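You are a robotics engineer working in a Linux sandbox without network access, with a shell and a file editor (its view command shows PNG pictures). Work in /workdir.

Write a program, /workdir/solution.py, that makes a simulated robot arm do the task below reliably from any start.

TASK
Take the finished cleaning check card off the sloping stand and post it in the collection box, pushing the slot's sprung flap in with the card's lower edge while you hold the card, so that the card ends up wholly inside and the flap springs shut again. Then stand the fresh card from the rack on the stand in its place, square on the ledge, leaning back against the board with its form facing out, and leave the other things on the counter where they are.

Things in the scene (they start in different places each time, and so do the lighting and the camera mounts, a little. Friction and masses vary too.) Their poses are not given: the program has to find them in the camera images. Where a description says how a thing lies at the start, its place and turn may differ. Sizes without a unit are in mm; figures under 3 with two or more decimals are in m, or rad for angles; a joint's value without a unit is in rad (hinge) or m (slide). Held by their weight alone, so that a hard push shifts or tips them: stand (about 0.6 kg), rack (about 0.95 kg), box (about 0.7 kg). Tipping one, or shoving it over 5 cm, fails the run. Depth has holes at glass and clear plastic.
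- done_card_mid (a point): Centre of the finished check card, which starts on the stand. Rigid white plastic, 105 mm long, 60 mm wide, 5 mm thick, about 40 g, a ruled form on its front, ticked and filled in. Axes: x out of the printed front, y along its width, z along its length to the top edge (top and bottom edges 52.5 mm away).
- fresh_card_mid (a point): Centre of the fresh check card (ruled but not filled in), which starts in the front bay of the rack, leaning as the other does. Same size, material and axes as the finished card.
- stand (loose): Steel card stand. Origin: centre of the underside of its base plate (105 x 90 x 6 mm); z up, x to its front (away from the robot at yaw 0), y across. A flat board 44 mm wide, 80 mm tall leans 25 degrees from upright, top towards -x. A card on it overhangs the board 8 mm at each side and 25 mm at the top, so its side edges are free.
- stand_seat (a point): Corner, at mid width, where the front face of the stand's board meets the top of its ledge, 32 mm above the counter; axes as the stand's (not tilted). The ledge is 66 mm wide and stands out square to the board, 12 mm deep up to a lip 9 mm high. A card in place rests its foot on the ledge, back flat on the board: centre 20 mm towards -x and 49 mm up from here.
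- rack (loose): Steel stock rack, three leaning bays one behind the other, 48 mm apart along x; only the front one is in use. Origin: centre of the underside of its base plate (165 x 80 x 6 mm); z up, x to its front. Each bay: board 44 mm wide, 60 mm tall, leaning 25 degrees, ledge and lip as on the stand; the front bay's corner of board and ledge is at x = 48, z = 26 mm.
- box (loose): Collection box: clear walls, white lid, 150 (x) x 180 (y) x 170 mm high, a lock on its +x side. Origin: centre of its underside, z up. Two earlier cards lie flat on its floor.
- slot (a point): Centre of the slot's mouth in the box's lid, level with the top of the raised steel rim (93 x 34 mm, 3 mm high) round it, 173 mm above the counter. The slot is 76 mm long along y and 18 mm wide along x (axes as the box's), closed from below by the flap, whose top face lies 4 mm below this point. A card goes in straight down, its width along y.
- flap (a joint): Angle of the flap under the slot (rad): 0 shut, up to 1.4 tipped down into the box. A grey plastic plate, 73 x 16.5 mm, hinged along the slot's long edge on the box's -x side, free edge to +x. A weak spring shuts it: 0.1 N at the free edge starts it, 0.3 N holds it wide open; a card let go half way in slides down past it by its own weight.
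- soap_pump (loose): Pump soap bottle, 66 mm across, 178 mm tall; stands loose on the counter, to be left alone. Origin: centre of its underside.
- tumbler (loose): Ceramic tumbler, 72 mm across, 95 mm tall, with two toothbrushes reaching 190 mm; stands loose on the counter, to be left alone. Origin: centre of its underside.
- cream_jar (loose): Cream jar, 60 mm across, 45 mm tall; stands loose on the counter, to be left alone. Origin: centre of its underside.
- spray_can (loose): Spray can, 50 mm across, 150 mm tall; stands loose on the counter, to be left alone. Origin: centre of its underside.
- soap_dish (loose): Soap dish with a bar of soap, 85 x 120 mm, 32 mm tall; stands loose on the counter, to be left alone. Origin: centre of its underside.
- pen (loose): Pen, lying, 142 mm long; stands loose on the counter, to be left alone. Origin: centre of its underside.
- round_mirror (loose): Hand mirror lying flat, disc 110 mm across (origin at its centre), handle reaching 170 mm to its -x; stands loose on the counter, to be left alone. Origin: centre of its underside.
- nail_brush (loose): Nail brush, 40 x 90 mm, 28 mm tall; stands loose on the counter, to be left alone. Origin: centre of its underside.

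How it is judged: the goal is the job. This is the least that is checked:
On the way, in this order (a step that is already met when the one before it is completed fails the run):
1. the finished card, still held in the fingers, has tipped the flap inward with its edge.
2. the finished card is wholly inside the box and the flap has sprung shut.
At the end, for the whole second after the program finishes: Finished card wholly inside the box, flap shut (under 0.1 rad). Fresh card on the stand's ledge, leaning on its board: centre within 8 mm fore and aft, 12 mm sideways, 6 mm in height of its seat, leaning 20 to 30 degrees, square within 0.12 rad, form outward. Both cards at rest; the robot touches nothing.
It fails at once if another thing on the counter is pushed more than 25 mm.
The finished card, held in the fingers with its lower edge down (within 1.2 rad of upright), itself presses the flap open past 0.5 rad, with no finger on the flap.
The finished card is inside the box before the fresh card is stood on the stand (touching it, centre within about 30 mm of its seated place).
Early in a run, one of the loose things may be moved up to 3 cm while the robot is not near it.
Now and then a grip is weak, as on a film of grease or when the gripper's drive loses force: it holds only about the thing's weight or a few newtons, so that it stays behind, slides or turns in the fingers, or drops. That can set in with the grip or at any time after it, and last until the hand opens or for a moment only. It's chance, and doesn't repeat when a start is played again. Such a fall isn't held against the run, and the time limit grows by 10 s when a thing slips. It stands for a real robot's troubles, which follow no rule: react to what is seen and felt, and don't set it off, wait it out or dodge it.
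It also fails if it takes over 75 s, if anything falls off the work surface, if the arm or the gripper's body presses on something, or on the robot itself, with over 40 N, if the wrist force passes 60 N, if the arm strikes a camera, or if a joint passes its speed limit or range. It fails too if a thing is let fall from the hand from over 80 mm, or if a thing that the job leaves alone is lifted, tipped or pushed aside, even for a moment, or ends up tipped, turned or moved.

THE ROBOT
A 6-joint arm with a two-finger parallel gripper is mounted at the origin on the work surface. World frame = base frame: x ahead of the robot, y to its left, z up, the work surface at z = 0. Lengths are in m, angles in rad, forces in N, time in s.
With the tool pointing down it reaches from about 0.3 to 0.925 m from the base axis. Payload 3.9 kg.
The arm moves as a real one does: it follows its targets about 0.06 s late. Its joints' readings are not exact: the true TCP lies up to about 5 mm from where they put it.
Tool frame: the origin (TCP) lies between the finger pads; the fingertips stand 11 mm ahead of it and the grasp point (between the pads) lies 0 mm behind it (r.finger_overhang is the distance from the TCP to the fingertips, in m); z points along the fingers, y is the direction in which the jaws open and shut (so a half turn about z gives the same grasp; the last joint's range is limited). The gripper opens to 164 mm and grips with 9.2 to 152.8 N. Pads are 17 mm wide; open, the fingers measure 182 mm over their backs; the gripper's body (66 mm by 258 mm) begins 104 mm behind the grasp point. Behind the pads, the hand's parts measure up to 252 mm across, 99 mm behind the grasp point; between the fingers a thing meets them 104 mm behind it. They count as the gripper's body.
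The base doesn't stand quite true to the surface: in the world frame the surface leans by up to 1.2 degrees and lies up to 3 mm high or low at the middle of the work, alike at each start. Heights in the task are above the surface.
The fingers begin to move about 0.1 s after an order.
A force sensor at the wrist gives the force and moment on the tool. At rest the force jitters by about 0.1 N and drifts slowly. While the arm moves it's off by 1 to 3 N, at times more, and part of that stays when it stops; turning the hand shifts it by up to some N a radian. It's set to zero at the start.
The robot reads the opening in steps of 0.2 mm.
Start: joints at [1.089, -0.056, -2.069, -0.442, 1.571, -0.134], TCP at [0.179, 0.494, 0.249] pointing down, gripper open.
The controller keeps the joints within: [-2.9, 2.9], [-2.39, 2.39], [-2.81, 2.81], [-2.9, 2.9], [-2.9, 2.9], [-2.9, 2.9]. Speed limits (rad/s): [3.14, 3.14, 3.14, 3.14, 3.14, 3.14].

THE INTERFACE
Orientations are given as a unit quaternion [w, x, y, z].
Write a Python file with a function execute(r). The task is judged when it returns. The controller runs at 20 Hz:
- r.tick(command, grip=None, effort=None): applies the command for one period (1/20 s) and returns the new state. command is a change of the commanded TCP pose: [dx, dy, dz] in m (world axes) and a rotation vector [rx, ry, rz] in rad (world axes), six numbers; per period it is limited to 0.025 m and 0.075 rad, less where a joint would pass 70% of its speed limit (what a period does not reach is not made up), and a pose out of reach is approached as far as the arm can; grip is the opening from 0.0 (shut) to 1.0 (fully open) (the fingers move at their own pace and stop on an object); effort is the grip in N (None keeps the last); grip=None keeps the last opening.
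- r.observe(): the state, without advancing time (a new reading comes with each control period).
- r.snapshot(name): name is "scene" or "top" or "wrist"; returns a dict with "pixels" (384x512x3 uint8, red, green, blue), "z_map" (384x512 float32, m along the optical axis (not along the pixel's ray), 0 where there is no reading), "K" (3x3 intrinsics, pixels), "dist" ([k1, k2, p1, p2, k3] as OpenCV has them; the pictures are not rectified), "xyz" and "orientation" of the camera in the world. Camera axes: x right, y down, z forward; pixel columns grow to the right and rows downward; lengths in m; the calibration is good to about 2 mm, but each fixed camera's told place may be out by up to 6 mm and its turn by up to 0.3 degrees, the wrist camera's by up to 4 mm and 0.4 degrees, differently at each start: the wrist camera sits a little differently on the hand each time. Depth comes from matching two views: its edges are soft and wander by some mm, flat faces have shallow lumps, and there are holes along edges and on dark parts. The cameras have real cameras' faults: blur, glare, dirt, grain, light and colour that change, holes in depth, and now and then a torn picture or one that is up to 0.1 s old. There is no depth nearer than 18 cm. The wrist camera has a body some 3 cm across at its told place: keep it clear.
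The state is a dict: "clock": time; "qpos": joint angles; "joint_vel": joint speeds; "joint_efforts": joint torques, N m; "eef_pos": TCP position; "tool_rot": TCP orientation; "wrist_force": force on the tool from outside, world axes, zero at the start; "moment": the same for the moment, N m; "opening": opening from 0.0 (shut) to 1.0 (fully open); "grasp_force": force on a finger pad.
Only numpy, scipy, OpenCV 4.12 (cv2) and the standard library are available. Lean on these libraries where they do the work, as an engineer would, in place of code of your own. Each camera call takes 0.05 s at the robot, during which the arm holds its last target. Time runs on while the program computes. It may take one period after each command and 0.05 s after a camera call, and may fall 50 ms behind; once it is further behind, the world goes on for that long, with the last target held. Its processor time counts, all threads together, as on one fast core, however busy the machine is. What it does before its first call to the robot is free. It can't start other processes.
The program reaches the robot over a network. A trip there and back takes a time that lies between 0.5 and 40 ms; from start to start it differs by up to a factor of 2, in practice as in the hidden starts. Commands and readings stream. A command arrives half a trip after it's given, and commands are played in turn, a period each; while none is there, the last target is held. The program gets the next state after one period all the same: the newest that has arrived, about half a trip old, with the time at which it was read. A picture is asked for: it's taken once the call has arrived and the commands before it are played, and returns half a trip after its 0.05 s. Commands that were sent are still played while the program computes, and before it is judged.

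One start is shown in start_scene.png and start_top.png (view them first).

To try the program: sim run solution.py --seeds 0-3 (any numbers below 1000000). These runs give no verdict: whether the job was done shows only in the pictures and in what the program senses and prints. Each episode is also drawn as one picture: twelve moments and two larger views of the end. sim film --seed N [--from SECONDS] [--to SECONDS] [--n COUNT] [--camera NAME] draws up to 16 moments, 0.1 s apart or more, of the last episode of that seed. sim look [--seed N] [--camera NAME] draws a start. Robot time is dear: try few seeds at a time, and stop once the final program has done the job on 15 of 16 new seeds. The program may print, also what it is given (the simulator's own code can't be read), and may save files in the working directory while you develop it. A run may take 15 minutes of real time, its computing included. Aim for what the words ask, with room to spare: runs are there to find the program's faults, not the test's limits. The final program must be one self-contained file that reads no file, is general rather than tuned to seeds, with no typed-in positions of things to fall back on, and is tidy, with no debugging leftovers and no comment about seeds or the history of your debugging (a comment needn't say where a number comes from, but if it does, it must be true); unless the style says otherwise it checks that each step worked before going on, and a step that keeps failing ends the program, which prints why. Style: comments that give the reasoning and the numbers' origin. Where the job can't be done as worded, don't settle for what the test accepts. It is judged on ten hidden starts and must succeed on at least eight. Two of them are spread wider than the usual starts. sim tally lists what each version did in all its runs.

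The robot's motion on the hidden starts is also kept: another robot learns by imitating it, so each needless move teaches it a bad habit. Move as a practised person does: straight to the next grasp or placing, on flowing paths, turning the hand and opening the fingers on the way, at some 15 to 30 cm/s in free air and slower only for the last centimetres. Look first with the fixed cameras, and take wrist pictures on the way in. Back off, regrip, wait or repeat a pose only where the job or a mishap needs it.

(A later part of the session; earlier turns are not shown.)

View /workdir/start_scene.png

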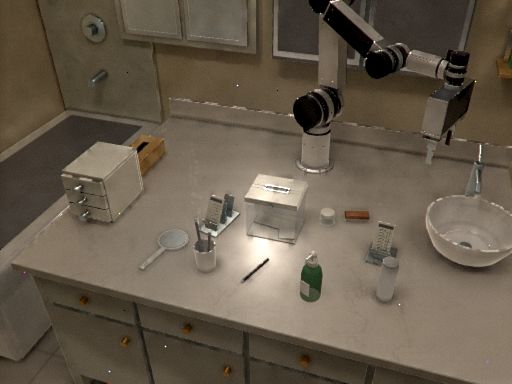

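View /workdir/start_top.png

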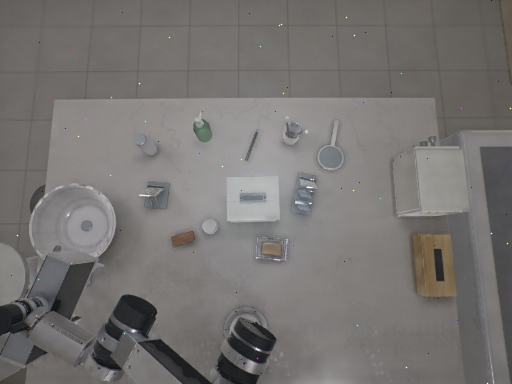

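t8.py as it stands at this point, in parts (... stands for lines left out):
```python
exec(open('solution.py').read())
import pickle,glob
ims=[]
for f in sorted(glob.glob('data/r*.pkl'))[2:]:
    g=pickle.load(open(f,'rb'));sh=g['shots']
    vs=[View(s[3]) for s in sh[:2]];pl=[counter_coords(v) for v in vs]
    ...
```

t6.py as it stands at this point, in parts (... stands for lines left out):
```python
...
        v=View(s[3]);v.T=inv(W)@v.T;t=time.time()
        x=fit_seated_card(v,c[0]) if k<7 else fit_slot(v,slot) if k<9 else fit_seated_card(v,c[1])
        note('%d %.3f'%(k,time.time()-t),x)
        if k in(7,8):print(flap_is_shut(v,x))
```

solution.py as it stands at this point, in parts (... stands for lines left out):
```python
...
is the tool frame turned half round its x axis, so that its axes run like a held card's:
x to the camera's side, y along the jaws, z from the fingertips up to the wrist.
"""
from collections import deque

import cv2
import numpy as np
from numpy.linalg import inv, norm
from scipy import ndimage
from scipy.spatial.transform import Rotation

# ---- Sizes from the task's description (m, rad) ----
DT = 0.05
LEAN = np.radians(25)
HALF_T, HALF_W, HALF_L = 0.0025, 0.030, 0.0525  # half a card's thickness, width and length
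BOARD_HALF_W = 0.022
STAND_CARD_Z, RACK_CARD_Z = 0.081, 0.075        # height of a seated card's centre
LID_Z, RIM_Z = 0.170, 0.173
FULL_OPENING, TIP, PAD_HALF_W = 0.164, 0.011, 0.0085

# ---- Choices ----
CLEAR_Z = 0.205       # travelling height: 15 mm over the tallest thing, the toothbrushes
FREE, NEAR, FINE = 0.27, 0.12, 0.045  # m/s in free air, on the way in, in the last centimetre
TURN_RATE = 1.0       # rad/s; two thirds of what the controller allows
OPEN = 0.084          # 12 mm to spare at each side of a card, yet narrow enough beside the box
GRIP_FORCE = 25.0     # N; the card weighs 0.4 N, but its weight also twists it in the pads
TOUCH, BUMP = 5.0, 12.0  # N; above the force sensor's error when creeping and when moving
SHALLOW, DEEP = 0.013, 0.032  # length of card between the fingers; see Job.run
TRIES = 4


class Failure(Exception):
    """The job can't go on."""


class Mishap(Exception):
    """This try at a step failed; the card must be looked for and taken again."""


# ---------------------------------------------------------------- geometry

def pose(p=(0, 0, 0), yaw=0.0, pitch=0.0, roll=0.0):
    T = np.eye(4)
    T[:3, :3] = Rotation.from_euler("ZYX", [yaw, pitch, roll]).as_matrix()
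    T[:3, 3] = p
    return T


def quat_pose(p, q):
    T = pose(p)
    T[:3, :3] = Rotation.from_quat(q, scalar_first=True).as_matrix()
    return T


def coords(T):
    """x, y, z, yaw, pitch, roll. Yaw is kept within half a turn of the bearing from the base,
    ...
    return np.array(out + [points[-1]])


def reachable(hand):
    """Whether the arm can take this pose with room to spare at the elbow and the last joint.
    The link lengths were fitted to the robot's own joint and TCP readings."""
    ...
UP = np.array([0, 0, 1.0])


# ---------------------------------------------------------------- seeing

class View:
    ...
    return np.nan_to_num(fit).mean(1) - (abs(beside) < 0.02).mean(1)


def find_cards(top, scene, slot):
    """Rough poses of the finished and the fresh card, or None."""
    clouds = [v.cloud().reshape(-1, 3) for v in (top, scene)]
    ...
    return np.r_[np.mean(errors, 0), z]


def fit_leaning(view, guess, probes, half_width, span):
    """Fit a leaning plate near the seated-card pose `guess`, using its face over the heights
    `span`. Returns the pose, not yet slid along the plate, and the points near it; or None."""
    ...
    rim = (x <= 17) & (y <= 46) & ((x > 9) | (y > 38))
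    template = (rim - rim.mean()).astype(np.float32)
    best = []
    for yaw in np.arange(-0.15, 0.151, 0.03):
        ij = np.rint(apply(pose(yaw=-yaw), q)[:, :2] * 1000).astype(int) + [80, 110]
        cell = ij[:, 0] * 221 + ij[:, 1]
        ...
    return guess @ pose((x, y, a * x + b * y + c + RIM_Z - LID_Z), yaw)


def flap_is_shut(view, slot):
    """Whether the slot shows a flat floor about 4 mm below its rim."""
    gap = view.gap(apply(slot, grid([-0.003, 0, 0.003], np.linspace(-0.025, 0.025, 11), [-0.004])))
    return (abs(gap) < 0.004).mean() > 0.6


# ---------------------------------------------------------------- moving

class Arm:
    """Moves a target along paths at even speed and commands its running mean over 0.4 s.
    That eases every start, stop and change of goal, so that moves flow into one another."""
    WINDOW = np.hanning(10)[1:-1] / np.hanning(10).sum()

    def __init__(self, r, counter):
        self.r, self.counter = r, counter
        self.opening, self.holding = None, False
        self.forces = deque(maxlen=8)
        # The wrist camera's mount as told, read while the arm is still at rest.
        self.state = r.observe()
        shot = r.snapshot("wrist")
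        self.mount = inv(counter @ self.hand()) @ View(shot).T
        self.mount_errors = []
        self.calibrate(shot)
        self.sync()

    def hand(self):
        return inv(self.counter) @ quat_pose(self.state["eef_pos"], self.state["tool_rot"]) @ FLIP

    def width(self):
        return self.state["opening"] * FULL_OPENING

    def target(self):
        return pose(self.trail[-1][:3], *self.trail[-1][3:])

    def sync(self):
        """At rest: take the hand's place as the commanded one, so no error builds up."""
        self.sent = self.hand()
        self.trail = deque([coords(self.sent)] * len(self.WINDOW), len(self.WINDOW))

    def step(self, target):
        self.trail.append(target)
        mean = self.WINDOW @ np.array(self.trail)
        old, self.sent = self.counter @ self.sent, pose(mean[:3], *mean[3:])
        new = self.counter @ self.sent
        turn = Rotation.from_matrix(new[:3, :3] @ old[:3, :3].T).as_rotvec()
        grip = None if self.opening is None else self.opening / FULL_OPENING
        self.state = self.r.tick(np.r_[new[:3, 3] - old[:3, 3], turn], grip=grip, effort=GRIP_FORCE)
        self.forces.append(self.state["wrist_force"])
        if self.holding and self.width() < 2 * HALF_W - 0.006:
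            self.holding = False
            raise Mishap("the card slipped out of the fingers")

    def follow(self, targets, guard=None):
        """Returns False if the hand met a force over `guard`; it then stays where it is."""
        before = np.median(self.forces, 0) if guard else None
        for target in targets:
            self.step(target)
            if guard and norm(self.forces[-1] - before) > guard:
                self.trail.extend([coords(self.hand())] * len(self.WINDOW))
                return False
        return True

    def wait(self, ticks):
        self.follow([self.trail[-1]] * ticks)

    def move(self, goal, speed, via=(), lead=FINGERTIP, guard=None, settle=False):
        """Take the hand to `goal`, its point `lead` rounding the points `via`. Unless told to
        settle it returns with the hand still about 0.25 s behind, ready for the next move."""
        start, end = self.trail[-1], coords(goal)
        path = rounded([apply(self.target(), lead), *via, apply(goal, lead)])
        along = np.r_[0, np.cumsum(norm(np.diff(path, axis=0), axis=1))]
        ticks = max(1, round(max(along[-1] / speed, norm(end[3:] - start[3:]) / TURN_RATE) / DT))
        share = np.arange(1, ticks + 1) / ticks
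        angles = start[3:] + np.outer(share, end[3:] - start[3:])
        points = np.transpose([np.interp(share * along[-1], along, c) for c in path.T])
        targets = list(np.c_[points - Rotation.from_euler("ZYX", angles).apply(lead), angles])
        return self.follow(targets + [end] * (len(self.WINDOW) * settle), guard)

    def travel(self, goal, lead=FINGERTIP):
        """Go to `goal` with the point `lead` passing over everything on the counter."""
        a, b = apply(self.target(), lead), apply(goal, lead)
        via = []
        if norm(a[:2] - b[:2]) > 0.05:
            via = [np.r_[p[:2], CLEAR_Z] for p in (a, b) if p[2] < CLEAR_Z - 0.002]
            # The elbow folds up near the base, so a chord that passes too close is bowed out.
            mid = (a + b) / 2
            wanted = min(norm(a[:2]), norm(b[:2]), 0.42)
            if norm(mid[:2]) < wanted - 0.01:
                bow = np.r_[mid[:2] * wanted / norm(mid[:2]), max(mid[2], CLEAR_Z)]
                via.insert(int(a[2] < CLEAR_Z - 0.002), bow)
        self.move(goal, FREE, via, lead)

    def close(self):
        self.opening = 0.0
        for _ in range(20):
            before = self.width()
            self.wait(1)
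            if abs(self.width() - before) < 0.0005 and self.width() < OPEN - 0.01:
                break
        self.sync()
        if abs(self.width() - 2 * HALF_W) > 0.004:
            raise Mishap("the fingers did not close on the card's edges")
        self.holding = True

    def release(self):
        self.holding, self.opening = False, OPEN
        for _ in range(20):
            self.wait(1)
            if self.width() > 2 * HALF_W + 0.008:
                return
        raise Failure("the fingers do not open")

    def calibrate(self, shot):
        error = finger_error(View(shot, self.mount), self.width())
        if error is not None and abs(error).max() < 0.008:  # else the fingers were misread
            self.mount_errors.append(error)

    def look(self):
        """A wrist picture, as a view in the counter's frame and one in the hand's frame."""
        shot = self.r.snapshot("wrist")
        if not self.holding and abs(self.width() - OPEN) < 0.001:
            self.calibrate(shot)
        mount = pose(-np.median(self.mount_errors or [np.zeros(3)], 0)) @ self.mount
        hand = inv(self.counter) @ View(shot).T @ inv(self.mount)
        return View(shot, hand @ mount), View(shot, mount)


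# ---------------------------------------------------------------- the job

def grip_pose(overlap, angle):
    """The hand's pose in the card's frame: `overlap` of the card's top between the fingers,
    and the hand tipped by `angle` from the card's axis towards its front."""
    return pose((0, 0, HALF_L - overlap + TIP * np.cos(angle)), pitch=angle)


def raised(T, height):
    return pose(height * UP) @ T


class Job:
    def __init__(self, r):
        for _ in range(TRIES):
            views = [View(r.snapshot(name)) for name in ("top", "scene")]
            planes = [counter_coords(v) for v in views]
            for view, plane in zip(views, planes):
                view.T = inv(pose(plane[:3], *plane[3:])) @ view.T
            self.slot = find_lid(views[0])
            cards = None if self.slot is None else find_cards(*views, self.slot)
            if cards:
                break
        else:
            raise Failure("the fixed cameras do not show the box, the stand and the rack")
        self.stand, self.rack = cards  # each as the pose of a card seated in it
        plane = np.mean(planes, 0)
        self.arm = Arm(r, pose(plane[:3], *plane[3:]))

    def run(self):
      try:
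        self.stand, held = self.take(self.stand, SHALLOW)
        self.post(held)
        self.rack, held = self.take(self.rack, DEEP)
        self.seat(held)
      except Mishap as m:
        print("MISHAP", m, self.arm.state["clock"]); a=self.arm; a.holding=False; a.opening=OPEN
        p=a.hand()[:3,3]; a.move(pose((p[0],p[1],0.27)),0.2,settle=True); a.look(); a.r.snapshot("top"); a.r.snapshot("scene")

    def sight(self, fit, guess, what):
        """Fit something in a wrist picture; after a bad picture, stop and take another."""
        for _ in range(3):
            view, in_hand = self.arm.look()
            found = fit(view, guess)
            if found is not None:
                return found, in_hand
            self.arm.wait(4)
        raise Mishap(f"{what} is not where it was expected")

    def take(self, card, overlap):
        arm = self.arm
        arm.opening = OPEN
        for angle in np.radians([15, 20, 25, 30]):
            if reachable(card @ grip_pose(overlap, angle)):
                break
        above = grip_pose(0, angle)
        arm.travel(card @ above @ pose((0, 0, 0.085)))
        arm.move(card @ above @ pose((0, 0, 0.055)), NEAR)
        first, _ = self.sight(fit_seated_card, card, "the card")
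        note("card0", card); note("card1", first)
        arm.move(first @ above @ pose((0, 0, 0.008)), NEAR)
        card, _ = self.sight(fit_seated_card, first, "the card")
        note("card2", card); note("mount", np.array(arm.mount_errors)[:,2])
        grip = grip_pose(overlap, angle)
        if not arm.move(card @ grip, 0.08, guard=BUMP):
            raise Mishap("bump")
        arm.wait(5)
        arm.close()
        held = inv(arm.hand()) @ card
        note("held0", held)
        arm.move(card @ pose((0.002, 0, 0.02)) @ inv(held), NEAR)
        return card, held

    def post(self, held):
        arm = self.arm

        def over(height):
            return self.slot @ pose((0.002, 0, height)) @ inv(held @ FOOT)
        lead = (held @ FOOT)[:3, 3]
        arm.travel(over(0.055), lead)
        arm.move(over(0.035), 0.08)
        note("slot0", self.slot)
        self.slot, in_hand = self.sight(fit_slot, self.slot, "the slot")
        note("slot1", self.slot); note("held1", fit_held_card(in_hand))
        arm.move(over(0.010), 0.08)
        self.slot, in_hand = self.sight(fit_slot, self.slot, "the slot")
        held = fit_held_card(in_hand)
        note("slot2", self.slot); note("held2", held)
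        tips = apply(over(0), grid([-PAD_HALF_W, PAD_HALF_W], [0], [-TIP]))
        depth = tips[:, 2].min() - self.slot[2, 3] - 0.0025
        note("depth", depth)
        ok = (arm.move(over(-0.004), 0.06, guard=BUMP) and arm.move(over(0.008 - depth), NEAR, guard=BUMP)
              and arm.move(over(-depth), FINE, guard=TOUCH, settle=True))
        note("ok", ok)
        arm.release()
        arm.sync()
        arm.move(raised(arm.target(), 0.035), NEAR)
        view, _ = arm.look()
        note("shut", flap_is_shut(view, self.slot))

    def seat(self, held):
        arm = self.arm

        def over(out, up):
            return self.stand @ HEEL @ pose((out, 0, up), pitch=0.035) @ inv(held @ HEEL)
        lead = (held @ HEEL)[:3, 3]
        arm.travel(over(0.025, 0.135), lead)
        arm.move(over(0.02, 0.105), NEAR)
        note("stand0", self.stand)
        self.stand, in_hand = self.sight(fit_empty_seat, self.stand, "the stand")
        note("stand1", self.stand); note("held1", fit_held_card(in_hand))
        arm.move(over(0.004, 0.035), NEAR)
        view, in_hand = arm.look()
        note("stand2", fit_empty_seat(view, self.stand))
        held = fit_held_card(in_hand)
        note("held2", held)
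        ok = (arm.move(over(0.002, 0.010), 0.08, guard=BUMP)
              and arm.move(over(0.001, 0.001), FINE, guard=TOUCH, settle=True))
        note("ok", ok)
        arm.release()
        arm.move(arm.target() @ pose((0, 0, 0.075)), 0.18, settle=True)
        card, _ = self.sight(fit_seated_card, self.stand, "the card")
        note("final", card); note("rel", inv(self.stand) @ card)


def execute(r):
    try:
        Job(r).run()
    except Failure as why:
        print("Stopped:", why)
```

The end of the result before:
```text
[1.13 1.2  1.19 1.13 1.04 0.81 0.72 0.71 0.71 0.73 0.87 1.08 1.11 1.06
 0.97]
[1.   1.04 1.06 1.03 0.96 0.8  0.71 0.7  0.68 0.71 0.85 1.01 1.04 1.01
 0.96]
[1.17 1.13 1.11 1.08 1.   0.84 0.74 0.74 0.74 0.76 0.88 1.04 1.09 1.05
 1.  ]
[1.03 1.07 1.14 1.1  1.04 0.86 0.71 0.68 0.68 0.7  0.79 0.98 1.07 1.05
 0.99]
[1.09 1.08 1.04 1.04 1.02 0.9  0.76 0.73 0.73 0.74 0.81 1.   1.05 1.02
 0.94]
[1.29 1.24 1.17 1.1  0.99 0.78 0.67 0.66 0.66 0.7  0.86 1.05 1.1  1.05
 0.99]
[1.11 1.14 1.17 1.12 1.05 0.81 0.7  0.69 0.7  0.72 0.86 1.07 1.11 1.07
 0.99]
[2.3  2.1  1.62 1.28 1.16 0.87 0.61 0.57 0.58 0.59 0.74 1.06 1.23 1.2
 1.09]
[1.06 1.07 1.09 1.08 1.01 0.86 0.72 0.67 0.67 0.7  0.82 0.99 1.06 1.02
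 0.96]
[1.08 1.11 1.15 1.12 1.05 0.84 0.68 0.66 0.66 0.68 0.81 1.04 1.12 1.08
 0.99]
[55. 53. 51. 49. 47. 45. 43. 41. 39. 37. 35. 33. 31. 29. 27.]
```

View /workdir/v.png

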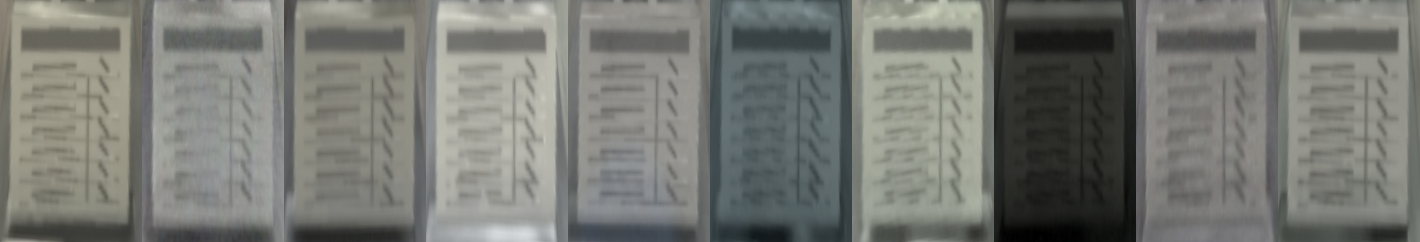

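```bash
cd /workdir; cp solution.py old1.py; python3 - <<'E'
s=open('solution.py').read()
def cut(a,b,new):
    global s
    i=s.index(a); j=s.index(b,i) if b else len(s)
    s=s[:i]+new+s[j:]

cut('from collections','# ---------------------------------------------------------------- geometry','''from collections import deque
from contextlib import suppress
from itertools import product

import cv2
import numpy as np
from numpy.linalg import inv, norm
from scipy import ndimage
from scipy.spatial import KDTree
from scipy.spatial.transform import Rotation

# ---- Sizes from the task's description (m, rad) ----
DT = 0.05
LEAN = np.radians(25)
HALF_T, HALF_W, HALF_L = 0.0025, 0.030, 0.0525  # half a card's thickness, width and length
BOARD_HALF_W = 0.022
STAND_CARD_Z, RACK_CARD_Z = 0.081, 0.075        # height of a seated card's centre
LID_Z, RIM_Z, LID_HALF = 0.170, 0.173, np.array([0.075, 0.090])
FULL_OPENING, TIP, PAD_HALF_W = 0.164, 0.011, 0.0085

# ---- Choices ----
CLEAR_Z = 0.205          # travelling height: 15 mm over the tallest thing, the toothbrushes
FREE, NEAR, FINE = 0.27, 0.12, 0.045  # m/s in free air, on the way in, in the last centimetre
TURN_RATE = 1.0          # rad/s; two thirds of what the controller allows
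SPARE = 0.024            # the fingers open this much wider than a card: narrow enough beside the box
GRIP, SQUEEZE = 25.0, 80.0  # N: ample for a 0.4 N card and its twist; and once the grip weakens
TOUCH, BUMP = 5.0, 12.0  # N; above the force sensor's error when creeping and when moving
# Length of card between the fingers. The finished card is held by its very top, so that it can
# be lowered until it has under 80 mm left to fall onto the cards in the box. The fresh one is
# held as deep as leaves the hand's body above the box and the things near the rack.
SHALLOW, DEEP = 0.013, 0.028
TRIES = 4


class Failure(Exception):
    """The job can't go on."""


class Mishap(Exception):
    """One try at a step failed."""


class Slipped(Mishap):
    """The card has left the fingers."""


class NotSeen(Mishap):
    """The wrist camera does not show a thing where it was expected."""


''')

cut('def reachable','FLIP =','''def arm_pose(hand):
    """The wrist's centre and the joint before it, and whether the arm can take this pose with
    room to spare. The link lengths were fitted to the robot's own joint and TCP readings."""
    shoulder_z, upper, fore, wrist_link, side, tool = 0.2735, 0.423, 0.3556, 0.2226, 0.0702, 0.2943
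    wrist = apply(hand, (0, 0, tool))
    base = np.arctan2(wrist[1], wrist[0]) - np.arcsin(min(side / norm(wrist[:2]), 1))
    out = np.array([np.cos(base), np.sin(base), 0])
    tilt = np.arctan2(hand[:3, 2] @ out, hand[2, 2])
    link = np.cos(tilt) * out - [0, 0, np.sin(tilt)]
    joint4 = wrist - wrist_link * link
    reach, rise = joint4 @ out, joint4[2] - shoulder_z
    cos_elbow = (reach ** 2 + rise ** 2 - upper ** 2 - fore ** 2) / (2 * upper * fore)
    last = np.arctan2(link @ hand[:3, 1], link @ hand[:3, 0])
    off_base = rise > 0 or reach > 0.16
    return wrist, joint4, np.cos(2.74) < cos_elbow < np.cos(0.45) and abs(last) < 2.8 and off_base


def reachable(hand):
    return arm_pose(hand)[2]


def raised(T, height):
    return pose((0, 0, height)) @ T


def backed(hand, distance):
    return hand @ pose((0, 0, distance))


''')
cut('FLIP =','# ---------------------------------------------------------------- seeing','''FLIP = np.diag([1.0, -1.0, -1.0, 1.0])  # a half turn about x
FINGERTIP = np.array([0, 0, -TIP])
TIP_CORNERS = grid([-PAD_HALF_W, PAD_HALF_W], [0], [-TIP])
FOOT = pose((0, 0, -HALF_L))            # middle of a card's lower edge
HEEL = pose((-HALF_T, 0, -HALF_L))      # the same, at the card's back


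''')

cut('def find_cards','def fit_leaning','''def card_spots(views, slot):
    """Places (x, y) that might hold a seated card: small patches at the height of its upper
    third, with nothing taller close by."""
    clouds = [v.cloud() for v in views]
    usable = [in_reach(p) & (abs(apply(inv(slot), p)[..., :2]) > LID_HALF + 0.012).any(-1)
              for p in clouds]
    tall = np.concatenate([p[ok & (p[..., 2] > 0.142) & (p[..., 2] < CLEAR_Z)]
                           for p, ok in zip(clouds, usable)])
    spots = []
    for p, ok in zip(clouds, usable):
        labels, _ = ndimage.label(ok & (abs(p[..., 2] - 0.11) < 0.015), np.ones((3, 3)))
        for k, box in enumerate(ndimage.find_objects(labels), 1):
            patch = p[box][labels[box] == k, :2]
            mid = np.median(patch, 0)
            if (len(patch) >= 15 and np.ptp(patch, axis=0).max() < 0.13
                    and (norm(tall[:, :2] - mid, axis=1) < 0.04).sum() < 12
                    and all(norm(mid - other) > 0.05 for other in spots)):
                spots.append(mid)
    return spots


def find_cards(top, scene, slot):
    """Rough poses of the finished and the fresh card, or None."""
    steps, yaws = np.arange(-7, 8) * 0.004, np.arange(-0.9, 0.91, 0.1)
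    found = []
    for x, y in card_spots((top, scene), slot):
        centres = grid(x + 0.012 + steps, y + steps, [(STAND_CARD_Z + RACK_CARD_Z) / 2])
        score = 0
        # The two cameras may disagree by a centimetre, so each takes its best score close by.
        for view, slack in ((top, 3), (scene, 5)):
            own = np.array([match(view, CARD_PROBES, centres, yaw) for yaw in yaws])
            own = ndimage.maximum_filter(own.reshape(-1, len(steps), len(steps)), (1, slack, slack))
            score = score + own.reshape(len(yaws), -1)
        weight = np.clip(score - score.max() + 0.15, 0, None)
        x, y, _ = np.average(centres, 0, weight.sum(0))
        yaw = np.average(yaws, 0, weight.sum(1))
        # Only the rack has more boards, 80 mm high, behind its card.
        q = apply(inv(pose((x, y, 0), yaw)), top.points_near((x, y, 0.07), (0.17, 0.17, 0.017)))
        boards = (abs(q[:, :2] - [-0.095, 0]) < [0.05, 0.04]).all(1).sum()
        found.append((score.max(), boards, x, y, yaw))
    best = sorted(sorted(found, reverse=True)[:2], key=lambda c: c[1])
    if len(best) < 2 or min(c[0] for c in best) < 0.4 or best[1][1] < best[0][1] + 5:
        return None
    return [pose((x, y, z), yaw, -LEAN)
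            for (_, _, x, y, yaw), z in zip(best, (STAND_CARD_Z, RACK_CARD_Z))]


def finger_error(view, opening):
    """Where the open fingers are seen less where they are, for a view in the hand's frame.
    x and y come from their front and inner faces, z from how far apart their tips look."""
    half = opening / 2
    p = view.points_near((0, 0, 0.014), (0.02, half + 0.016, 0.016))
    errors, columns = [], []
    for side in (1, -1):
        x, y = p[:, 0], p[:, 1] * side - half
        x, y = x[y > -0.012], y[y > -0.012]
        if len(x) < 100:
            return None
        front, inner = np.percentile(x, 85), np.percentile(y, 20)
        for _ in range(3):
            on_front, on_inner = abs(y - inner - 0.0045) < 0.0025, abs(x - front + 0.007) < 0.004
            if min(on_front.sum(), on_inner.sum()) < 15:
                return None
            front, inner = np.median(x[on_front]), np.median(y[on_inner])
        errors.append((front - PAD_HALF_W, inner * side))
        uv, depth = view.project([(front - d, side * (half + inner), -TIP) for d in (0.002, 0.014)])
        u, (v0, v1) = round(uv[:, 0].mean()), uv[:, 1].astype(int)
        z = view.z[v0:v1 + 1, u - 7:u + 8]
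        covered = np.where(z > 0, z < depth.mean() + 0.018, 0.5)  # holes straddle the true edge
        columns.append(u + side * (covered.sum(1).mean() - 7.5))
    z = depth.mean() - view.K[0, 0] * opening / (columns[1] - columns[0])
    return np.r_[np.mean(errors, 0), z]


''')

s=s.replace('''    for yaw in np.arange(-0.15, 0.151, 0.03):''','''    for yaw in np.arange(-0.2, 0.21, 0.04):''')

cut('def flap_is_shut','# ---------------------------------------------------------------- moving','''def slot_is_clear(view, slot):
    """False if something is seen above the shut flap's place, or the box's inside beyond it."""
    gap = view.gap(apply(slot, grid([-0.003, 0, 0.003], np.linspace(-0.025, 0.025, 11), [-0.004])))
    return (abs(gap) > 0.005).mean() < 0.3


def steady_points(view):
    """A wrist view's smoothed points, without the fingers and the stray ones along edges."""
    z = cv2.medianBlur(view.z, 3)
    step = cv2.morphologyEx(z, cv2.MORPH_GRADIENT, np.ones((3, 3), np.uint8))
    smooth = View({**view.shot, "z_map": np.where((z > 0.25) & (step < 0.015), z, 0)}, view.T)
    return smooth.points_near((0.55, 0, 0.14), (0.6, 0.8, 0.17))


def plane_frame(pts, eye):
    """A frame in the points' plane with x facing `eye`, and their spread off that plane."""
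    mid = pts.mean(0)
    variances, axes = np.linalg.eigh(np.cov((pts - mid).T))
    x = axes[:, 0] * np.sign(axes[:, 0] @ (eye - mid))
    T = pose(mid)
    T[:3, :3] = np.c_[x, axes[:, 1], np.cross(x, axes[:, 1])]
    return T, np.sqrt(abs(variances[0]))


def flat_patch(pts, T):
    """Grow the flat patch round the frame T in a 2 mm raster of its plane. Returns the refitted
    frame, the patch's cells (in m) and its points' indices; or None."""
    for _ in range(4):
        q = apply(inv(T), pts)
        index = np.flatnonzero((abs(q) < [0.0018, 0.125, 0.125]).all(1))
        cells = tuple(np.rint(q[index, 1:] / 0.002).astype(int).T + 64)
        raster = np.zeros((129, 129), np.uint8)
        raster[cells] = 1
        # Fill the gaps between pixels, then cut off the strips where other surfaces cross.
        raster = cv2.morphologyEx(raster, cv2.MORPH_CLOSE, np.ones((3, 3), np.uint8))
        disc = cv2.getStructuringElement(cv2.MORPH_ELLIPSE, (7, 7))
        labels, _ = ndimage.label(cv2.morphologyEx(raster, cv2.MORPH_OPEN, disc))
        if not labels[64, 64]:
            return None
        index = index[labels[cells] == labels[64, 64]]
        frame, (T, _) = T, plane_frame(pts[index], apply(T, (1, 0, 0)))
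    return frame, (np.argwhere(labels == labels[64, 64]) - 64) * 0.002, index


def find_loose_cards(view, near, radius):
    """Yields the card-sized flat patches seen within `radius` of `near`, lying any way, as card
    poses with x out of the side that is seen."""
    pts = steady_points(view)
    pts = pts[norm(pts[:, :2] - near[:2], axis=1) < radius + 0.08]
    if len(pts) < 500:
        return
    low = pts[pts[:, 2] < 0.012][::5]
    if len(low) > 300:  # leave out the bare counter, as this picture has it
        a, b, c = fit_plane(low[:, :2], low[:, 2], (0.004, 0.002, 0.002))
        pts = pts[pts[:, 2] - a * pts[:, 0] - b * pts[:, 1] - c > 0.0025]
    tree, untried = KDTree(pts), np.ones(len(pts), bool)
    for seed in np.argsort(norm(pts[:, :2] - near[:2], axis=1))[::15]:
        if not untried[seed]:
            continue
        close = tree.query_ball_point(pts[seed], 0.012)
        if len(close) < 60:
            continue
        T, spread = plane_frame(pts[close], view.T[:3, 3])
        if spread > 0.001:
            continue
        untried[close] = False
        patch = flat_patch(pts, T)
        if patch is None:
            continue
        T, cells, index = patch
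        untried[index] = False
        (y, z), (w, h), deg = cv2.minAreaRect(cells.astype(np.float32))
        # Edges are worn some 2 mm, and a ledge's lip may hide a further centimetre of length.
        if 0.050 < min(w, h) < 0.066 and 0.088 < max(w, h) < 0.112 and len(cells) * 4e-6 > 0.8 * w * h:
            yield T @ pose((-HALF_T, y, z), roll=np.radians(deg + 90 * (w > h)))


def read_form(view, card):
    """The pose with z towards the form's header, and whether the form is on the side seen.
    The header is a dark bar 35 to 45 mm from the centre, some 30% darker than its margins."""
    grey = view.shot["pixels"].mean(2)
    shades = []
    for end in (card, card @ FLIP):
        pts = grid([HALF_T], np.linspace(-0.02, 0.02, 21), np.arange(27, 52) / 1000)
        uv, _ = view.project(apply(end, pts))
        rows = np.median(ndimage.map_coordinates(grey, uv.T[::-1], order=1).reshape(21, -1), 0)
        shades.append(rows[10:17].mean() / max(min(rows[:7].max(), rows[19:].max()), 1))
    return card @ FLIP if shades[1] < shades[0] else card, min(shades) < 0.85


class Obstacles:
    """A 5 mm map of how high things stand, to try grips on a fallen card against."""
    CELL = 0.005

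    def __init__(self, pts, slot):
        self.heights = np.zeros((260, 320))
        np.maximum.at(self.heights, self.cells(pts), pts[:, 2])
        box = apply(slot, grid(*(np.linspace(-h, h, 80) for h in LID_HALF), [0]))
        on_box = np.zeros_like(self.heights, bool)
        on_box[self.cells(box)] = True
        # Clear things have no depth: add the box's walls, and a bottle under every tall head.
        heads = (self.heights > 0.14) & ~ndimage.binary_dilation(on_box, iterations=5)
        self.heights[ndimage.binary_dilation(heads, iterations=7)] = 0.19
        self.heights[on_box] = np.maximum(self.heights[on_box], LID_Z)
        self.padded = ndimage.maximum_filter(self.heights, 5) + 0.008

    def cells(self, pts):
        ij = np.rint((pts[:, :2] + [0.1, 0.8]) / self.CELL).astype(int)
        return tuple(ij.clip(0, np.array(self.heights.shape) - 1).T)

    def allow(self, hand, opening):
        wrist, joint4, in_range = arm_pose(hand)
        half = opening / 2
        fingers = grid([-0.0085, 0, 0.0085], [-half - 0.011, -half, half, half + 0.011],
                       np.linspace(-TIP, 0.1, 16))
        body = grid(np.linspace(-0.033, 0.033, 5), np.linspace(-0.129, 0.129, 18), [0.099, 0.15, 0.2])
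        camera = grid([0.06, 0.095], [-0.015, 0.015], [0.2, 0.24])
        spread = grid([-0.04, 0, 0.04], [-0.04, 0, 0.04], [-0.065])
        link = (np.linspace(wrist, joint4, 8)[:, None] + spread).reshape(-1, 3)
        fingers, rest = apply(hand, fingers), np.r_[apply(hand, np.r_[body, camera]), link]
        # The fingertips may reach the surface that the card lies on, which depth knows to 5 mm.
        return (in_range and (fingers[:, 2] + 0.007 > self.heights[self.cells(fingers)]).all()
                and (rest[:, 2] > self.padded[self.cells(rest)]).all())


''')

cut('class Arm:',None,'''class Arm:
    """Moves a target along paths at even speed and commands its running mean over 0.4 s.
    That eases every start, stop and change of goal, so that moves flow into one another."""
    WINDOW = np.hanning(10)[1:-1] / np.hanning(10).sum()

    def __init__(self, r, counter):
        self.r, self.counter = r, counter
        self.opening, self.effort = FULL_OPENING, GRIP
        self.span = self.gripped_at = None  # set while a card is held
        self.state = r.observe()
        self.forces = deque([self.state["wrist_force"]], 8)
        # The wrist camera's mount as told, read while the arm is still at rest.
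        shot = r.snapshot("wrist")
        self.mount = inv(counter @ self.hand()) @ View(shot).T
        self.mount_errors = []
        self.calibrate(shot)
        self.sync()

    def hand(self):
        return inv(self.counter) @ quat_pose(self.state["eef_pos"], self.state["tool_rot"]) @ FLIP

    def width(self):
        return self.state["opening"] * FULL_OPENING

    def target(self):
        return pose(self.trail[-1][:3], *self.trail[-1][3:])

    def stop(self):
        self.trail = deque([coords(self.hand())] * len(self.WINDOW), len(self.WINDOW))

    def sync(self):
        """At rest: take the hand's place as the commanded one, so that no error builds up."""
        self.sent = self.hand()
        self.stop()

    def step(self, target):
        self.trail.append(target)
        mean = self.WINDOW @ np.array(self.trail)
        old, self.sent = self.counter @ self.sent, pose(mean[:3], *mean[3:])
        new = self.counter @ self.sent
        turn = Rotation.from_matrix(new[:3, :3] @ old[:3, :3].T).as_rotvec()
        self.state = self.r.tick(np.r_[new[:3, 3] - old[:3, 3], turn],
                                 grip=self.opening / FULL_OPENING, effort=self.effort)
        self.forces.append(self.state["wrist_force"])
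        if self.span:
            self.feel_grip()

    def feel_grip(self):
        if self.width() < self.span - 0.006:
            if self.trail[-1][2] < self.trail[0][2] - 0.002:
                self.stop()  # don't bring the fingers down onto the card
            self.open()
            raise Slipped("the card slipped out of the fingers")
        if self.state["grasp_force"] < GRIP / 3:
            # Barely lifted, the card is best left where it was and taken afresh.
            if norm(self.hand()[:3, 3] - self.gripped_at) < 0.008:
                self.stop()
                self.release()
                raise Slipped("the grip went weak")
            self.effort = SQUEEZE

    def follow(self, targets, guard=None):
        """Returns False if the hand met a force over `guard`; it then stays where it is."""
        before = np.median(self.forces, 0)
        for target in targets:
            self.step(target)
            if guard and norm(self.forces[-1] - before) > guard:
                self.stop()
                return False
        return True

    def wait(self, ticks):
        self.follow([self.trail[-1]] * ticks)

    def targets(self, goal, speed, via=(), lead=FINGERTIP):
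        """One target per period up to `goal`, the hand's point `lead` rounding the points `via`."""
        start, end = self.trail[-1], coords(goal)
        path = rounded([apply(self.target(), lead), *via, apply(goal, lead)])
        along = np.r_[0, np.cumsum(norm(np.diff(path, axis=0), axis=1))]
        ticks = max(1, round(max(along[-1] / speed, norm(end[3:] - start[3:]) / TURN_RATE) / DT))
        share = np.arange(1, ticks + 1) / ticks
        angles = start[3:] + np.outer(share, end[3:] - start[3:])
        points = np.transpose([np.interp(share * along[-1], along, c) for c in path.T])
        return list(np.c_[points - Rotation.from_euler("ZYX", angles).apply(lead), angles])

    def move(self, goal, speed, lead=FINGERTIP):
        """Returns with the hand still about 0.25 s behind, ready for the next move."""
        self.follow(self.targets(goal, speed, lead=lead))

    def feel_way(self, goal, speed):
        """The same, among things that the hand might run into."""
        if not self.follow(self.targets(goal, speed), BUMP):
            raise Mishap("the hand ran into something")

    def touch_down(self, goal):
        """Creep to `goal` and come to rest. A touch in the last 5 mm counts as being there."""
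        if not self.follow(self.targets(goal, FINE) + [coords(goal)] * 6, TOUCH):
            if norm(self.hand()[:3, 3] - goal[:3, 3]) > 0.005:
                raise Mishap("the way down is blocked")
            self.move(raised(self.target(), 0.001), FINE)  # take the load off
            self.wait(6)

    def travel(self, goal, lead=FINGERTIP):
        """Go to `goal` with the hand's point `lead` passing over everything on the counter."""
        a, b = apply(self.target(), lead), apply(goal, lead)
        via = []
        if norm(a[:2] - b[:2]) > 0.06:
            via = [np.r_[p[:2], CLEAR_Z] for p in (a, b) if p[2] < CLEAR_Z - 0.002]
            # The elbow folds up near the base, so a chord that passes too close is bowed out.
            mid = (a + b) / 2
            wanted = min(norm(a[:2]), norm(b[:2]), 0.42)
            if norm(mid[:2]) < wanted - 0.01:
                bow = np.r_[mid[:2] * wanted / norm(mid[:2]), max(mid[2], CLEAR_Z)]
                via.insert(int(a[2] < CLEAR_Z - 0.002), bow)
        self.follow(self.targets(goal, FREE, via, lead))

    def rise_to(self, height):
        """Straight up, without turning, until the TCP is at least this high."""
        if self.trail[-1][2] < height:
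            self.move(raised(self.target(), height - self.trail[-1][2]), FREE)

    def open(self, span=2 * HALF_W):
        self.span, self.opening, self.effort = None, span + SPARE, GRIP

    def close(self, span):
        self.opening = 0.0
        for _ in range(20):
            self.wait(1)
            if self.state["grasp_force"] > 0.8 * GRIP or self.width() < span - 0.006:
                break
        self.sync()
        if abs(self.width() - span) > 0.004 or self.state["grasp_force"] < GRIP / 2:
            self.open(span)
            self.wait(6)
            raise Slipped("the fingers got no firm hold of the card's edges")
        self.span, self.gripped_at = span, self.hand()[:3, 3]

    def release(self):
        self.open(self.span or 2 * HALF_W)
        for _ in range(TRIES):
            for _ in range(8):
                self.wait(1)
                if self.width() > self.opening - 0.7 * SPARE:
                    return
            self.move(raised(self.target(), 0.003), FINE)  # a fingertip has caught on something
        raise Failure("the fingers do not open")

    def calibrate(self, shot):
        """Correct the mount from the first three views of the fingers, then leave it alone, so
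        that what error remains is the same when taking a card and when putting one back."""
        if len(self.mount_errors) < 3 and abs(self.width() - self.opening) < 0.001:
            error = finger_error(View(shot, self.mount), self.width())
            if error is not None and abs(error).max() < 0.009:  # else the fingers were misread
                self.mount_errors.append(error)

    def look(self):
        """A wrist picture, as a view in the counter's frame and one in the hand's frame."""
        shot = self.r.snapshot("wrist")
        self.calibrate(shot)
        mount = pose(-np.median(self.mount_errors or [np.zeros(3)], 0)) @ self.mount
        hand = inv(self.counter) @ View(shot).T @ inv(self.mount)
        return View(shot, hand @ mount), View(shot, mount)


# ---------------------------------------------------------------- the job

def top_grip(overlap, angle):
    """The hand's pose in the card's frame: `overlap` of the card's top between the fingers,
    and the hand tipped by `angle` from the card's axis towards its front."""
    return pose((0, 0, HALF_L - overlap + TIP * np.cos(angle)), pitch=angle)


def flat_grip(along, angle):
    """The same for a card lying on something, with the pads' corners `along` from its centre.
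    They aim 1 mm past its back, since stopping by touch is surer than stopping short."""
    corner = apply(pose(pitch=angle), TIP_CORNERS[0])
    return pose(np.array([-HALF_T - 0.001, 0, along]) - corner, pitch=angle)


class Job:
    def __init__(self, r):
        for _ in range(TRIES):
            views = [View(r.snapshot(name)) for name in ("top", "scene")]
            planes = [counter_coords(v) for v in views]
            for view, plane in zip(views, planes):
                view.T = inv(pose(plane[:3], *plane[3:])) @ view.T
            self.slot = find_lid(views[0])
            cards = None if self.slot is None else find_cards(*views, self.slot)
            if cards:
                break
        else:
            raise Failure("the fixed cameras do not show the box, the stand and the rack")
        self.seats = dict(zip(("stand", "rack"), cards))  # each as the pose of a card seated in it
        self.overview = views[0]
        self.held = None  # the card's pose in the hand's frame
        plane = np.mean(planes, 0)
        self.arm = Arm(r, pose(plane[:3], *plane[3:]))

    def run(self):
        self.carry("finished", "stand", SHALLOW, self.post)
        self.carry("fresh", "rack", DEEP, self.set_on_stand)

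    def carry(self, name, home, overlap, put):
        for attempt in range(TRIES + 1):
            try:
                if attempt == 0:
                    self.take(home, overlap)
                elif not self.arm.span:
                    self.regain(home, overlap)
                return put()
            except Mishap as mishap:
                print(f"{self.arm.state['clock']:.1f} s, {name} card: {mishap}")
        raise Failure(f"the {name} card could not be put in its place")

    def sight(self, fit, guess, what):
        """Fit something in a wrist picture; after a bad picture, slow down and take another."""
        for _ in range(3):
            view, in_hand = self.arm.look()
            if self.arm.span:
                self.check_hold(in_hand)
            found = fit(view, guess)
            note(what, found)
            if found is not None:
                return found
            self.arm.wait(4)
        raise NotSeen(f"{what} is not where it was expected")

    def check_hold(self, in_hand):
        """Measure how the card sits in the fingers now, as it may have slid or turned."""
        held = fit_held_card(in_hand)
        note("held", held)
        if held is not None:
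            self.held = held
        elif (in_hand.gap(apply(self.held, CARD_PROBES[0])) > 0.02).mean() > 0.5:
            # Still gripped, but gone from its place and nowhere seen: it is edge-on to the camera.
            eye = in_hand.T[:3, 3]
            self.held = pose(pitch=np.arctan2(eye[0], eye[2])) @ pose((0, 0, -norm(self.held[:3, 3])))

    def take(self, place, overlap):
        """Take the card that is seated on the stand or in the rack."""
        arm, card = self.arm, self.seats[place]
        arm.open()
        # In line with the card, the hand would fold the elbow to its limit near the base. Held
        # 15 degrees more upright, it also gives the camera a better view of the card's face.
        for angle in np.radians([15, 20, 25, 30, 35]):
            grip, above = top_grip(overlap, angle), top_grip(0, angle)
            if reachable(card @ grip) and reachable(self.seats["stand"] @ grip):
                break
        arm.travel(backed(card @ above, 0.085))
        # The first picture comes while the fingers are still higher than the box.
        for distance in (0.055, 0.008):
            arm.feel_way(backed(card @ above, distance), NEAR)
            card = self.sight(fit_seated_card, card, f"the card on the {place}")
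        if norm(card[:3, 3] - self.seats[place][:3, 3]) < 0.07:
            self.seats[place] = pose(card[:3, 3], coords(card)[3], -LEAN)
        arm.feel_way(card @ grip, 0.08)
        arm.wait(5)  # the fingers take 0.1 s to start, by when the hand has arrived
        arm.close(2 * HALF_W)
        self.held = inv(arm.hand()) @ card
        arm.move(card @ pose((0.002, 0, 0.02)) @ inv(self.held), NEAR)  # out past the 9 mm lip

    def post(self):
        arm = self.arm

        def over(height):
            # The card goes in 2 mm off centre, away from the hinge, to leave the flap room.
            return self.slot @ pose((0.002, 0, 0), pitch=tilt) @ pose((0, 0, height)) @ inv(self.held @ FOOT)

        # Upright, unless that would tip the hand far or take it out of reach.
        for tilt in np.radians([0, -5, -10, -15, -20]):
            if coords(over(0))[4] < np.radians(22) and reachable(over(0.06)):
                break
        arm.travel(over(0.055), (self.held @ FOOT)[:3, 3])
        for height in (0.035, 0.010):
            arm.feel_way(over(height), 0.08)
            self.slot = self.sight(fit_slot, self.slot, "the slot")
        # In until the fingertips are 3 mm above the rim; the card's edge opens the flap.
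        depth = (apply(over(0), TIP_CORNERS)[:, 2].min() - self.slot[2, 3] - 0.003) / np.cos(tilt)
        note("depth", depth)
        let_go = False
        with suppress(Slipped):  # from here on it most likely falls where it should
            arm.feel_way(over(-0.004), 0.06)
            arm.feel_way(over(0.010 - depth), NEAR)
            arm.touch_down(over(-depth))
            let_go = True
        arm.release()
        arm.move(raised(arm.target(), 0.035), NEAR)
        for _ in range(3):
            if slot_is_clear(arm.look()[0], self.slot):
                break
            arm.wait(6)
        else:
            raise Mishap("the flap is not seen shut")
        if not let_go and self.look_down_at(self.slot[:3, 3], "stand"):
            raise Mishap("the card fell beside the slot")

    def set_on_stand(self):
        arm = self.arm

        def over(out, up):
            heel = self.seats["stand"] @ HEEL @ pose((out, 0, up), pitch=lean)
            return heel @ inv(self.held @ HEEL)

        # The card comes in 2 degrees more upright than the board, so its heel finds the corner.
        lean = final_lean = np.radians(2)
        arm.travel(over(0.025, 0.135), (self.held @ HEEL)[:3, 3])
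        arm.feel_way(over(0.02, 0.105), NEAR)
        self.update_stand(self.sight(fit_empty_seat, self.seats["stand"], "the stand"))
        with suppress(Slipped):  # if it falls from here, the check below tells how it landed
            lean = self.hanging_lean(final_lean)
            arm.feel_way(over(0.004, 0.035), NEAR)
            view, in_hand = arm.look()
            self.check_hold(in_hand)
            self.update_stand(fit_empty_seat(view, self.seats["stand"]))
            lean = self.hanging_lean(final_lean)
            arm.feel_way(over(0.002, 0.010), 0.08)
            if lean > final_lean:  # put its foot behind the lip first, then lay it back
                arm.feel_way(over(0.001, 0.004), FINE)
                lean = final_lean
                arm.move(over(0.001, 0.003), FINE, (self.held @ HEEL)[:3, 3])
            arm.touch_down(over(0.001, 0.001))
        arm.release()
        arm.move(backed(arm.target(), 0.075), 0.18)
        arm.wait(6)
        card = self.sight(fit_seated_card, self.seats["stand"], "the card on the stand")
        off = inv(self.seats["stand"]) @ card
        note("off", off)
        # About two thirds of what the job allows, for place and for turn.
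        if ((abs(off[:3, 3]) > [0.005, 0.008, 0.004]).any()
                or (abs(Rotation.from_matrix(off[:3, :3]).as_rotvec()) > [0.08, 0.06, 0.08]).any()):
            raise Mishap("the card is not square on the ledge")

    def hanging_lean(self, wanted):
        """How far from the board's lean to bring the card in. One that has swung upright in a
        weak grip would not follow the hand if it were tipped, so it is brought in as it hangs."""
        now = coords(self.arm.target() @ self.held)[4] + LEAN
        return min(now, LEAN) if now > wanted + 0.1 else wanted

    def update_stand(self, seat):
        """The narrow board gives a poorer yaw than the card did, so that is kept if it agrees."""
        note("seat", seat)
        if seat is not None:
            old, new = coords(self.seats["stand"])[3], coords(seat)[3]
            self.seats["stand"] = pose(seat[:3, 3], old if abs(new - old) < 0.07 else new, -LEAN)

    # ---- getting a lost card back ----

    def regain(self, home, overlap):
        arm = self.arm
        arm.open()
        lost_at = arm.target()[:3, 3]
        for place in dict.fromkeys((home, "stand")):
            if norm(lost_at[:2] - self.seats[place][:2, 3]) < 0.07:
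                with suppress(NotSeen):
                    return self.take(place, overlap)
        for offset in ((0, 0, 0), (0, 0.15, 0), (0.13, 0, 0), (0, -0.15, 0), (-0.13, 0, 0)):
            found = self.look_down_at(lost_at + offset, home)
            if found:
                return self.pick_up(*found, overlap)
        raise Failure("the fallen card is nowhere to be seen")

    def look_down_at(self, spot, home):
        """The wrist view from above `spot` and the lost card in it, or None."""
        xy = spot[:2] - [0.03, 0]  # the camera's view is centred this far ahead of the fingers
        self.arm.rise_to(CLEAR_Z + 0.02)
        self.arm.move(pose((*xy * np.clip(norm(xy), 0.36, 0.8) / norm(xy), 0.27)), FREE)
        self.arm.wait(8)
        view, _ = self.arm.look()
        for card in find_loose_cards(view, spot, 0.25):
            if home == "rack" or norm(card[:3, 3] - self.seats["rack"][:3, 3]) > 0.045:
                return view, card  # else it is the fresh card, still waiting in the rack
        return None

    def obstacles(self, view, card):
        """From the top camera's first picture, less the cards in it, and this wrist view."""
        far = self.overview.points_near((0.55, 0, 0.11), (0.6, 0.8, 0.09))
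        for place in (card, *self.seats.values()):
            far = far[norm(far - place[:3, 3], axis=1) > 0.07]
        far = far[(abs(apply(inv(self.slot), far)[:, :2]) > LID_HALF + 0.025).any(1)]
        near = steady_points(view)
        near = near[(abs(apply(inv(card), near)) > [0.012, HALF_W + 0.004, HALF_L + 0.004]).any(1)]
        return Obstacles(np.r_[far, near], self.slot)

    def plan_grip(self, view, card, form_seen, overlap):
        """The best grip that there is room for: (grip, span, where to put the card down first).
        A card on the counter can't be taken by its top, as the hand would have to lie too flat.
        So it is first laid on the slot's rim, where nothing is in the hand's way. One that shows
        its back is stood upright there, to be taken from the other side."""
        obstacles = self.obstacles(view, card)

        def has_room(grip, span):
            hand = card @ grip
            steepest = np.radians(55 if card[2, 3] > LID_Z else 35)
            return hand[2, 2] > np.cos(steepest) and all(
                obstacles.allow(backed(hand, d), span + SPARE) for d in (0, 0.03, 0.06, 0.09))

        def on_rim(grip, height, pitch):
            rests = [self.slot @ pose((0, 0, height), yaw, pitch) for yaw in (np.pi / 2, -np.pi / 2)]
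            rests = [T for T in rests if reachable(T @ grip) and reachable(raised(T @ grip, 0.06))]
            return min(rests, default=None,
                       key=lambda T: abs(coords(T @ grip)[3] - coords(card @ grip)[3]))

        by_top = (top_grip(overlap, np.radians(15)), top_grip(overlap, np.radians(25)),
                  flat_grip(HALF_L - 0.012, np.radians(40)))
        for grip, end in product(by_top, [np.eye(4)] if form_seen else [np.eye(4), FLIP]):
            if has_room(end @ grip, 2 * HALF_W):
                rest = None if form_seen else on_rim(grip, HALF_L, 0)
                if form_seen or rest is not None:
                    return end @ grip, 2 * HALF_W, None if form_seen else rest @ end
        options = product(np.radians([90, 75, 60, 45]), (0, 0.015, -0.015, 0.035), (0, 2, 1, -1))
        for angle, along, quarters in sorted(options, key=lambda o: abs(o[1])):
            span = 2 * (HALF_L if quarters % 2 else HALF_W)
            grip = pose(roll=quarters * np.pi / 2) @ flat_grip(along, angle)
            if (along < 0.02 or span < HALF_L * 2) and has_room(grip, span):
                rest = on_rim(grip, HALF_T, -np.pi / 2)
                if rest is not None:
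                    return grip, span, rest
        raise Failure("there is no room for the hand round the fallen card")

    def pick_up(self, view, card, overlap):
        """Handle a fallen card until it is held by its top, form to the camera."""
        arm = self.arm
        card, form_seen = read_form(view, card)
        for _ in range(TRIES):
            grip, span, rest = self.plan_grip(view, card, form_seen, overlap)
            note("loose %s" % form_seen, card); note("grip %.3f" % span, card @ grip); note("rest", rest)
            arm.open(span)
            view, card = self.come_near(card, grip)
            arm.feel_way(backed(card @ grip, 0.015), NEAR)
            arm.touch_down(card @ grip)
            arm.close(span)
            self.held = inv(arm.hand()) @ card
            arm.move(raised(arm.target(), 0.03), NEAR)
            if rest is None:
                return
            # Lift its lowest corner over everything before turning it.
            corners = apply(arm.target() @ self.held, grid([0], [-HALF_W, HALF_W], [-HALF_L, HALF_L]))
            arm.rise_to(arm.target()[2, 3] + CLEAR_Z - corners[:, 2].min())
            upright = abs(rest[2, 0]) < 0.5
            arm.move(raised(rest @ inv(self.held), 0.05), FREE)
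            arm.feel_way(raised(rest @ inv(self.held), 0.012), NEAR)
            arm.touch_down(rest @ inv(self.held))
            arm.release()
            arm.move(raised(arm.target(), 0.06), NEAR)
            card = rest
            if upright:
                card = pose(rest[:3, 3], coords(rest @ pose(yaw=np.pi))[3])
                view, card = self.come_near(card, top_grip(overlap, np.radians(15)))
                card, form_seen = read_form(view, card)
        raise Failure("the fallen card could not be turned the right way")

    def come_near(self, card, grip):
        """Bring the hand to 9 cm from this grip and measure the card again from there."""
        arm = self.arm
        hover = backed(card @ grip, 0.09)
        if norm(coords(hover) - arm.trail[-1]) > 0.1:
            height = max(hover[2, 3], CLEAR_Z + TIP)
            arm.rise_to(min(height, CLEAR_Z + 0.1))
            arm.move(raised(hover, height - hover[2, 3]), FREE)
        arm.feel_way(hover, 0.18)
        arm.wait(7)
        view, _ = arm.look()
        for seen in find_loose_cards(view, card[:3, 3], 0.02):
            if norm(seen[:3, 3] - card[:3, 3]) < 0.03 and seen[:3, 0] @ card[:3, 0] > 0.9:
                return view, seen if seen[:3, 2] @ card[:3, 2] > 0 else seen @ FLIP
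        raise NotSeen("the fallen card is not where it was expected")


def execute(r):
    try:
        Job(r).run()
    except Failure as why:
        print("Stopped:", why)
''')
open('solution.py','w').write(s)
E
sed -i 's/print(flap_is_shut(v,x))/print(slot_is_clear(v,x))/' t6.py
cat >> t6.py <<'E'
import glob
for f in sorted(glob.glob('data/r*.pkl'))[2:]:
    g=pickle.load(open(f,'rb'));sh=g['shots']
    vs=[View(s[3]) for s in sh[:2]];pl=[counter_coords(v) for v in vs]
    for v,p in zip(vs,pl): v.T=inv(pose(p[:3],*p[3:]))@v.T
    p=np.mean(pl,0);W=pose(p[:3],*p[3:]);slot=find_lid(vs[0]); c=find_cards(*vs,slot)
    print(f,len(card_spots(vs,slot)))
    v=View(sh[3][3]);v.T=inv(W)@v.T;note('seated',fit_seated_card(v,c[0]));t=time.time()
    for T in find_loose_cards(v,c[0][:3,3],0.25):
        T,ok=read_form(v,T);note('loose %s %.2f'%(ok,time.time()-t),T)
    print('all',round(time.time()-t,2))
E
OMP_NUM_THREADS=1 python3 t6.py
```

```text
0 [ 0.527  0.023 -0.245] [array([ 0.462, -0.351, -0.027]), array([ 0.506,  0.227, -0.284])] 0.26
0 [ 0.528  0.022 -0.227] [array([ 0.463, -0.348,  0.057]), array([ 0.505,  0.226, -0.26 ])] 0.44
1 [0.456 0.055 0.025] [array([ 0.612, -0.316, -0.149]), array([0.567, 0.302, 0.016])] 0.19
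1 [0.456 0.054 0.047] [array([ 0.612, -0.318, -0.229]), array([0.567, 0.303, 0.029])] 0.33
2 [ 0.536 -0.021 -0.204] [array([ 0.405, -0.197, -0.195]), array([ 0.446,  0.392, -0.107])] 0.16
2 [ 0.536 -0.021 -0.201] [array([ 0.405, -0.202, -0.376]), array([ 0.445,  0.392, -0.186])] 0.29
3 [0.638 0.004 0.222] [array([ 0.416, -0.3  , -0.124]), array([0.406, 0.327, 0.125])] 0.19
3 [0.637 0.002 0.221] [array([ 0.417, -0.299, -0.154]), array([0.406, 0.33 , 0.036])] 0.38
4 [ 0.567  0.092 -0.215] [array([ 0.511, -0.216, -0.21 ]), array([0.511, 0.352, 0.002])] 0.12
4 [ 0.566  0.092 -0.22 ] [array([ 0.514, -0.216, -0.217]), array([ 0.51 ,  0.353, -0.014])] 0.28
5 [ 0.629  0.065 -0.087] [array([ 0.412,  0.32 , -0.213]), array([ 0.452, -0.219, -0.171])] 0.14
5 [ 0.63   0.065 -0.107] [array([ 0.412,  0.32 , -0.229]), array([ 0.453, -0.219, -0.196])] 0.27
6 [ 0.571  0.072 -0.062] [array([ 0.591,  0.239, -0.117]), array([ 0.593, -0.394,  0.087])] 0.13
6 [ 0.57   0.072 -0.059] [array([ 0.595,  0.24 , -0.026]), array([ 0.593, -0.394,  0.099])] 0.26
7 [ 0.681 -0.029 -0.12 ] [array([ 0.49 , -0.32 ,  0.129]), array([0.461, 0.303, 0.029])] 0.11
7 [ 0.681 -0.028 -0.138] [array([ 0.492, -0.323,  0.092]), array([0.461, 0.301, 0.011])] 0.24
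8 [ 0.503 -0.005  0.151] [array([ 0.558,  0.182, -0.08 ]), array([ 0.52 , -0.405, -0.2  ])] 0.19
8 [ 0.503 -0.005  0.138] [array([0.558, 0.183, 0.044]), array([ 0.522, -0.403, -0.166])] 0.38
9 [0.556 0.036 0.134] [array([0.576, 0.363, 0.195]), array([ 0.549, -0.281, -0.185])] 0.12
9 [0.553 0.035 0.132] [array([0.576, 0.365, 0.298]), array([ 0.55 , -0.281, -0.258])] 0.26
10 [ 0.522  0.085 -0.236] [array([ 0.509,  0.42 , -0.128]), array([ 0.613, -0.188, -0.007])] 0.17
10 [ 0.521  0.085 -0.224] [array([0.503, 0.42 , 0.016]), array([ 0.612, -0.187, -0.038])] 0.34
11 [ 0.558 -0.022 -0.175] [array([ 0.617, -0.267,  0.126]), array([0.639, 0.24 , 0.015])] 0.17
11 [ 0.56  -0.023 -0.187] [array([ 0.618, -0.27 ,  0.205]), array([0.639, 0.239, 0.048])] 0.34
c [ 405.2 -196.8   81.   -11.2  -25.     0. ]
s [536.4 -21.  173.  -11.7   0.    0. ]
0 0.025 [ 397.1 -199.4   82.1  -11.3  -24.3    0. ]
1 0.012 [ 397.3 -199.9   82.1  -12.1  -24.5    0. ]
2 0.012 [ 397.4 -199.8   82.3  -12.   -24.9   -0. ]
3 0.015 [ 397.3 -200.1   82.2  -11.2  -25.1    0. ]
4 0.011 [ 397.5 -200.3   81.9  -12.   -25.2    0. ]
5 0.009 [ 397.5 -200.3   81.9  -12.1  -25.     0. ]
6 0.010 [ 397.1 -199.8   82.5  -11.6  -25.2    0. ]
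Traceback (most recent call last):
  File "/workdir/t6.py", line 17, in <module>
    x=fit_seated_card(v,c[0]) if k<7 else fit_slot(v,slot) if k<9 else fit_seated_card(v,c[1])
                                          ~~~~~~~~^^^^^^^^
  File "<string>", line 409, in fit_slot
  File "<string>", line 409, in <genexpr>
ValueError: cannot reshape array of size 35993 into shape (161,221)
```

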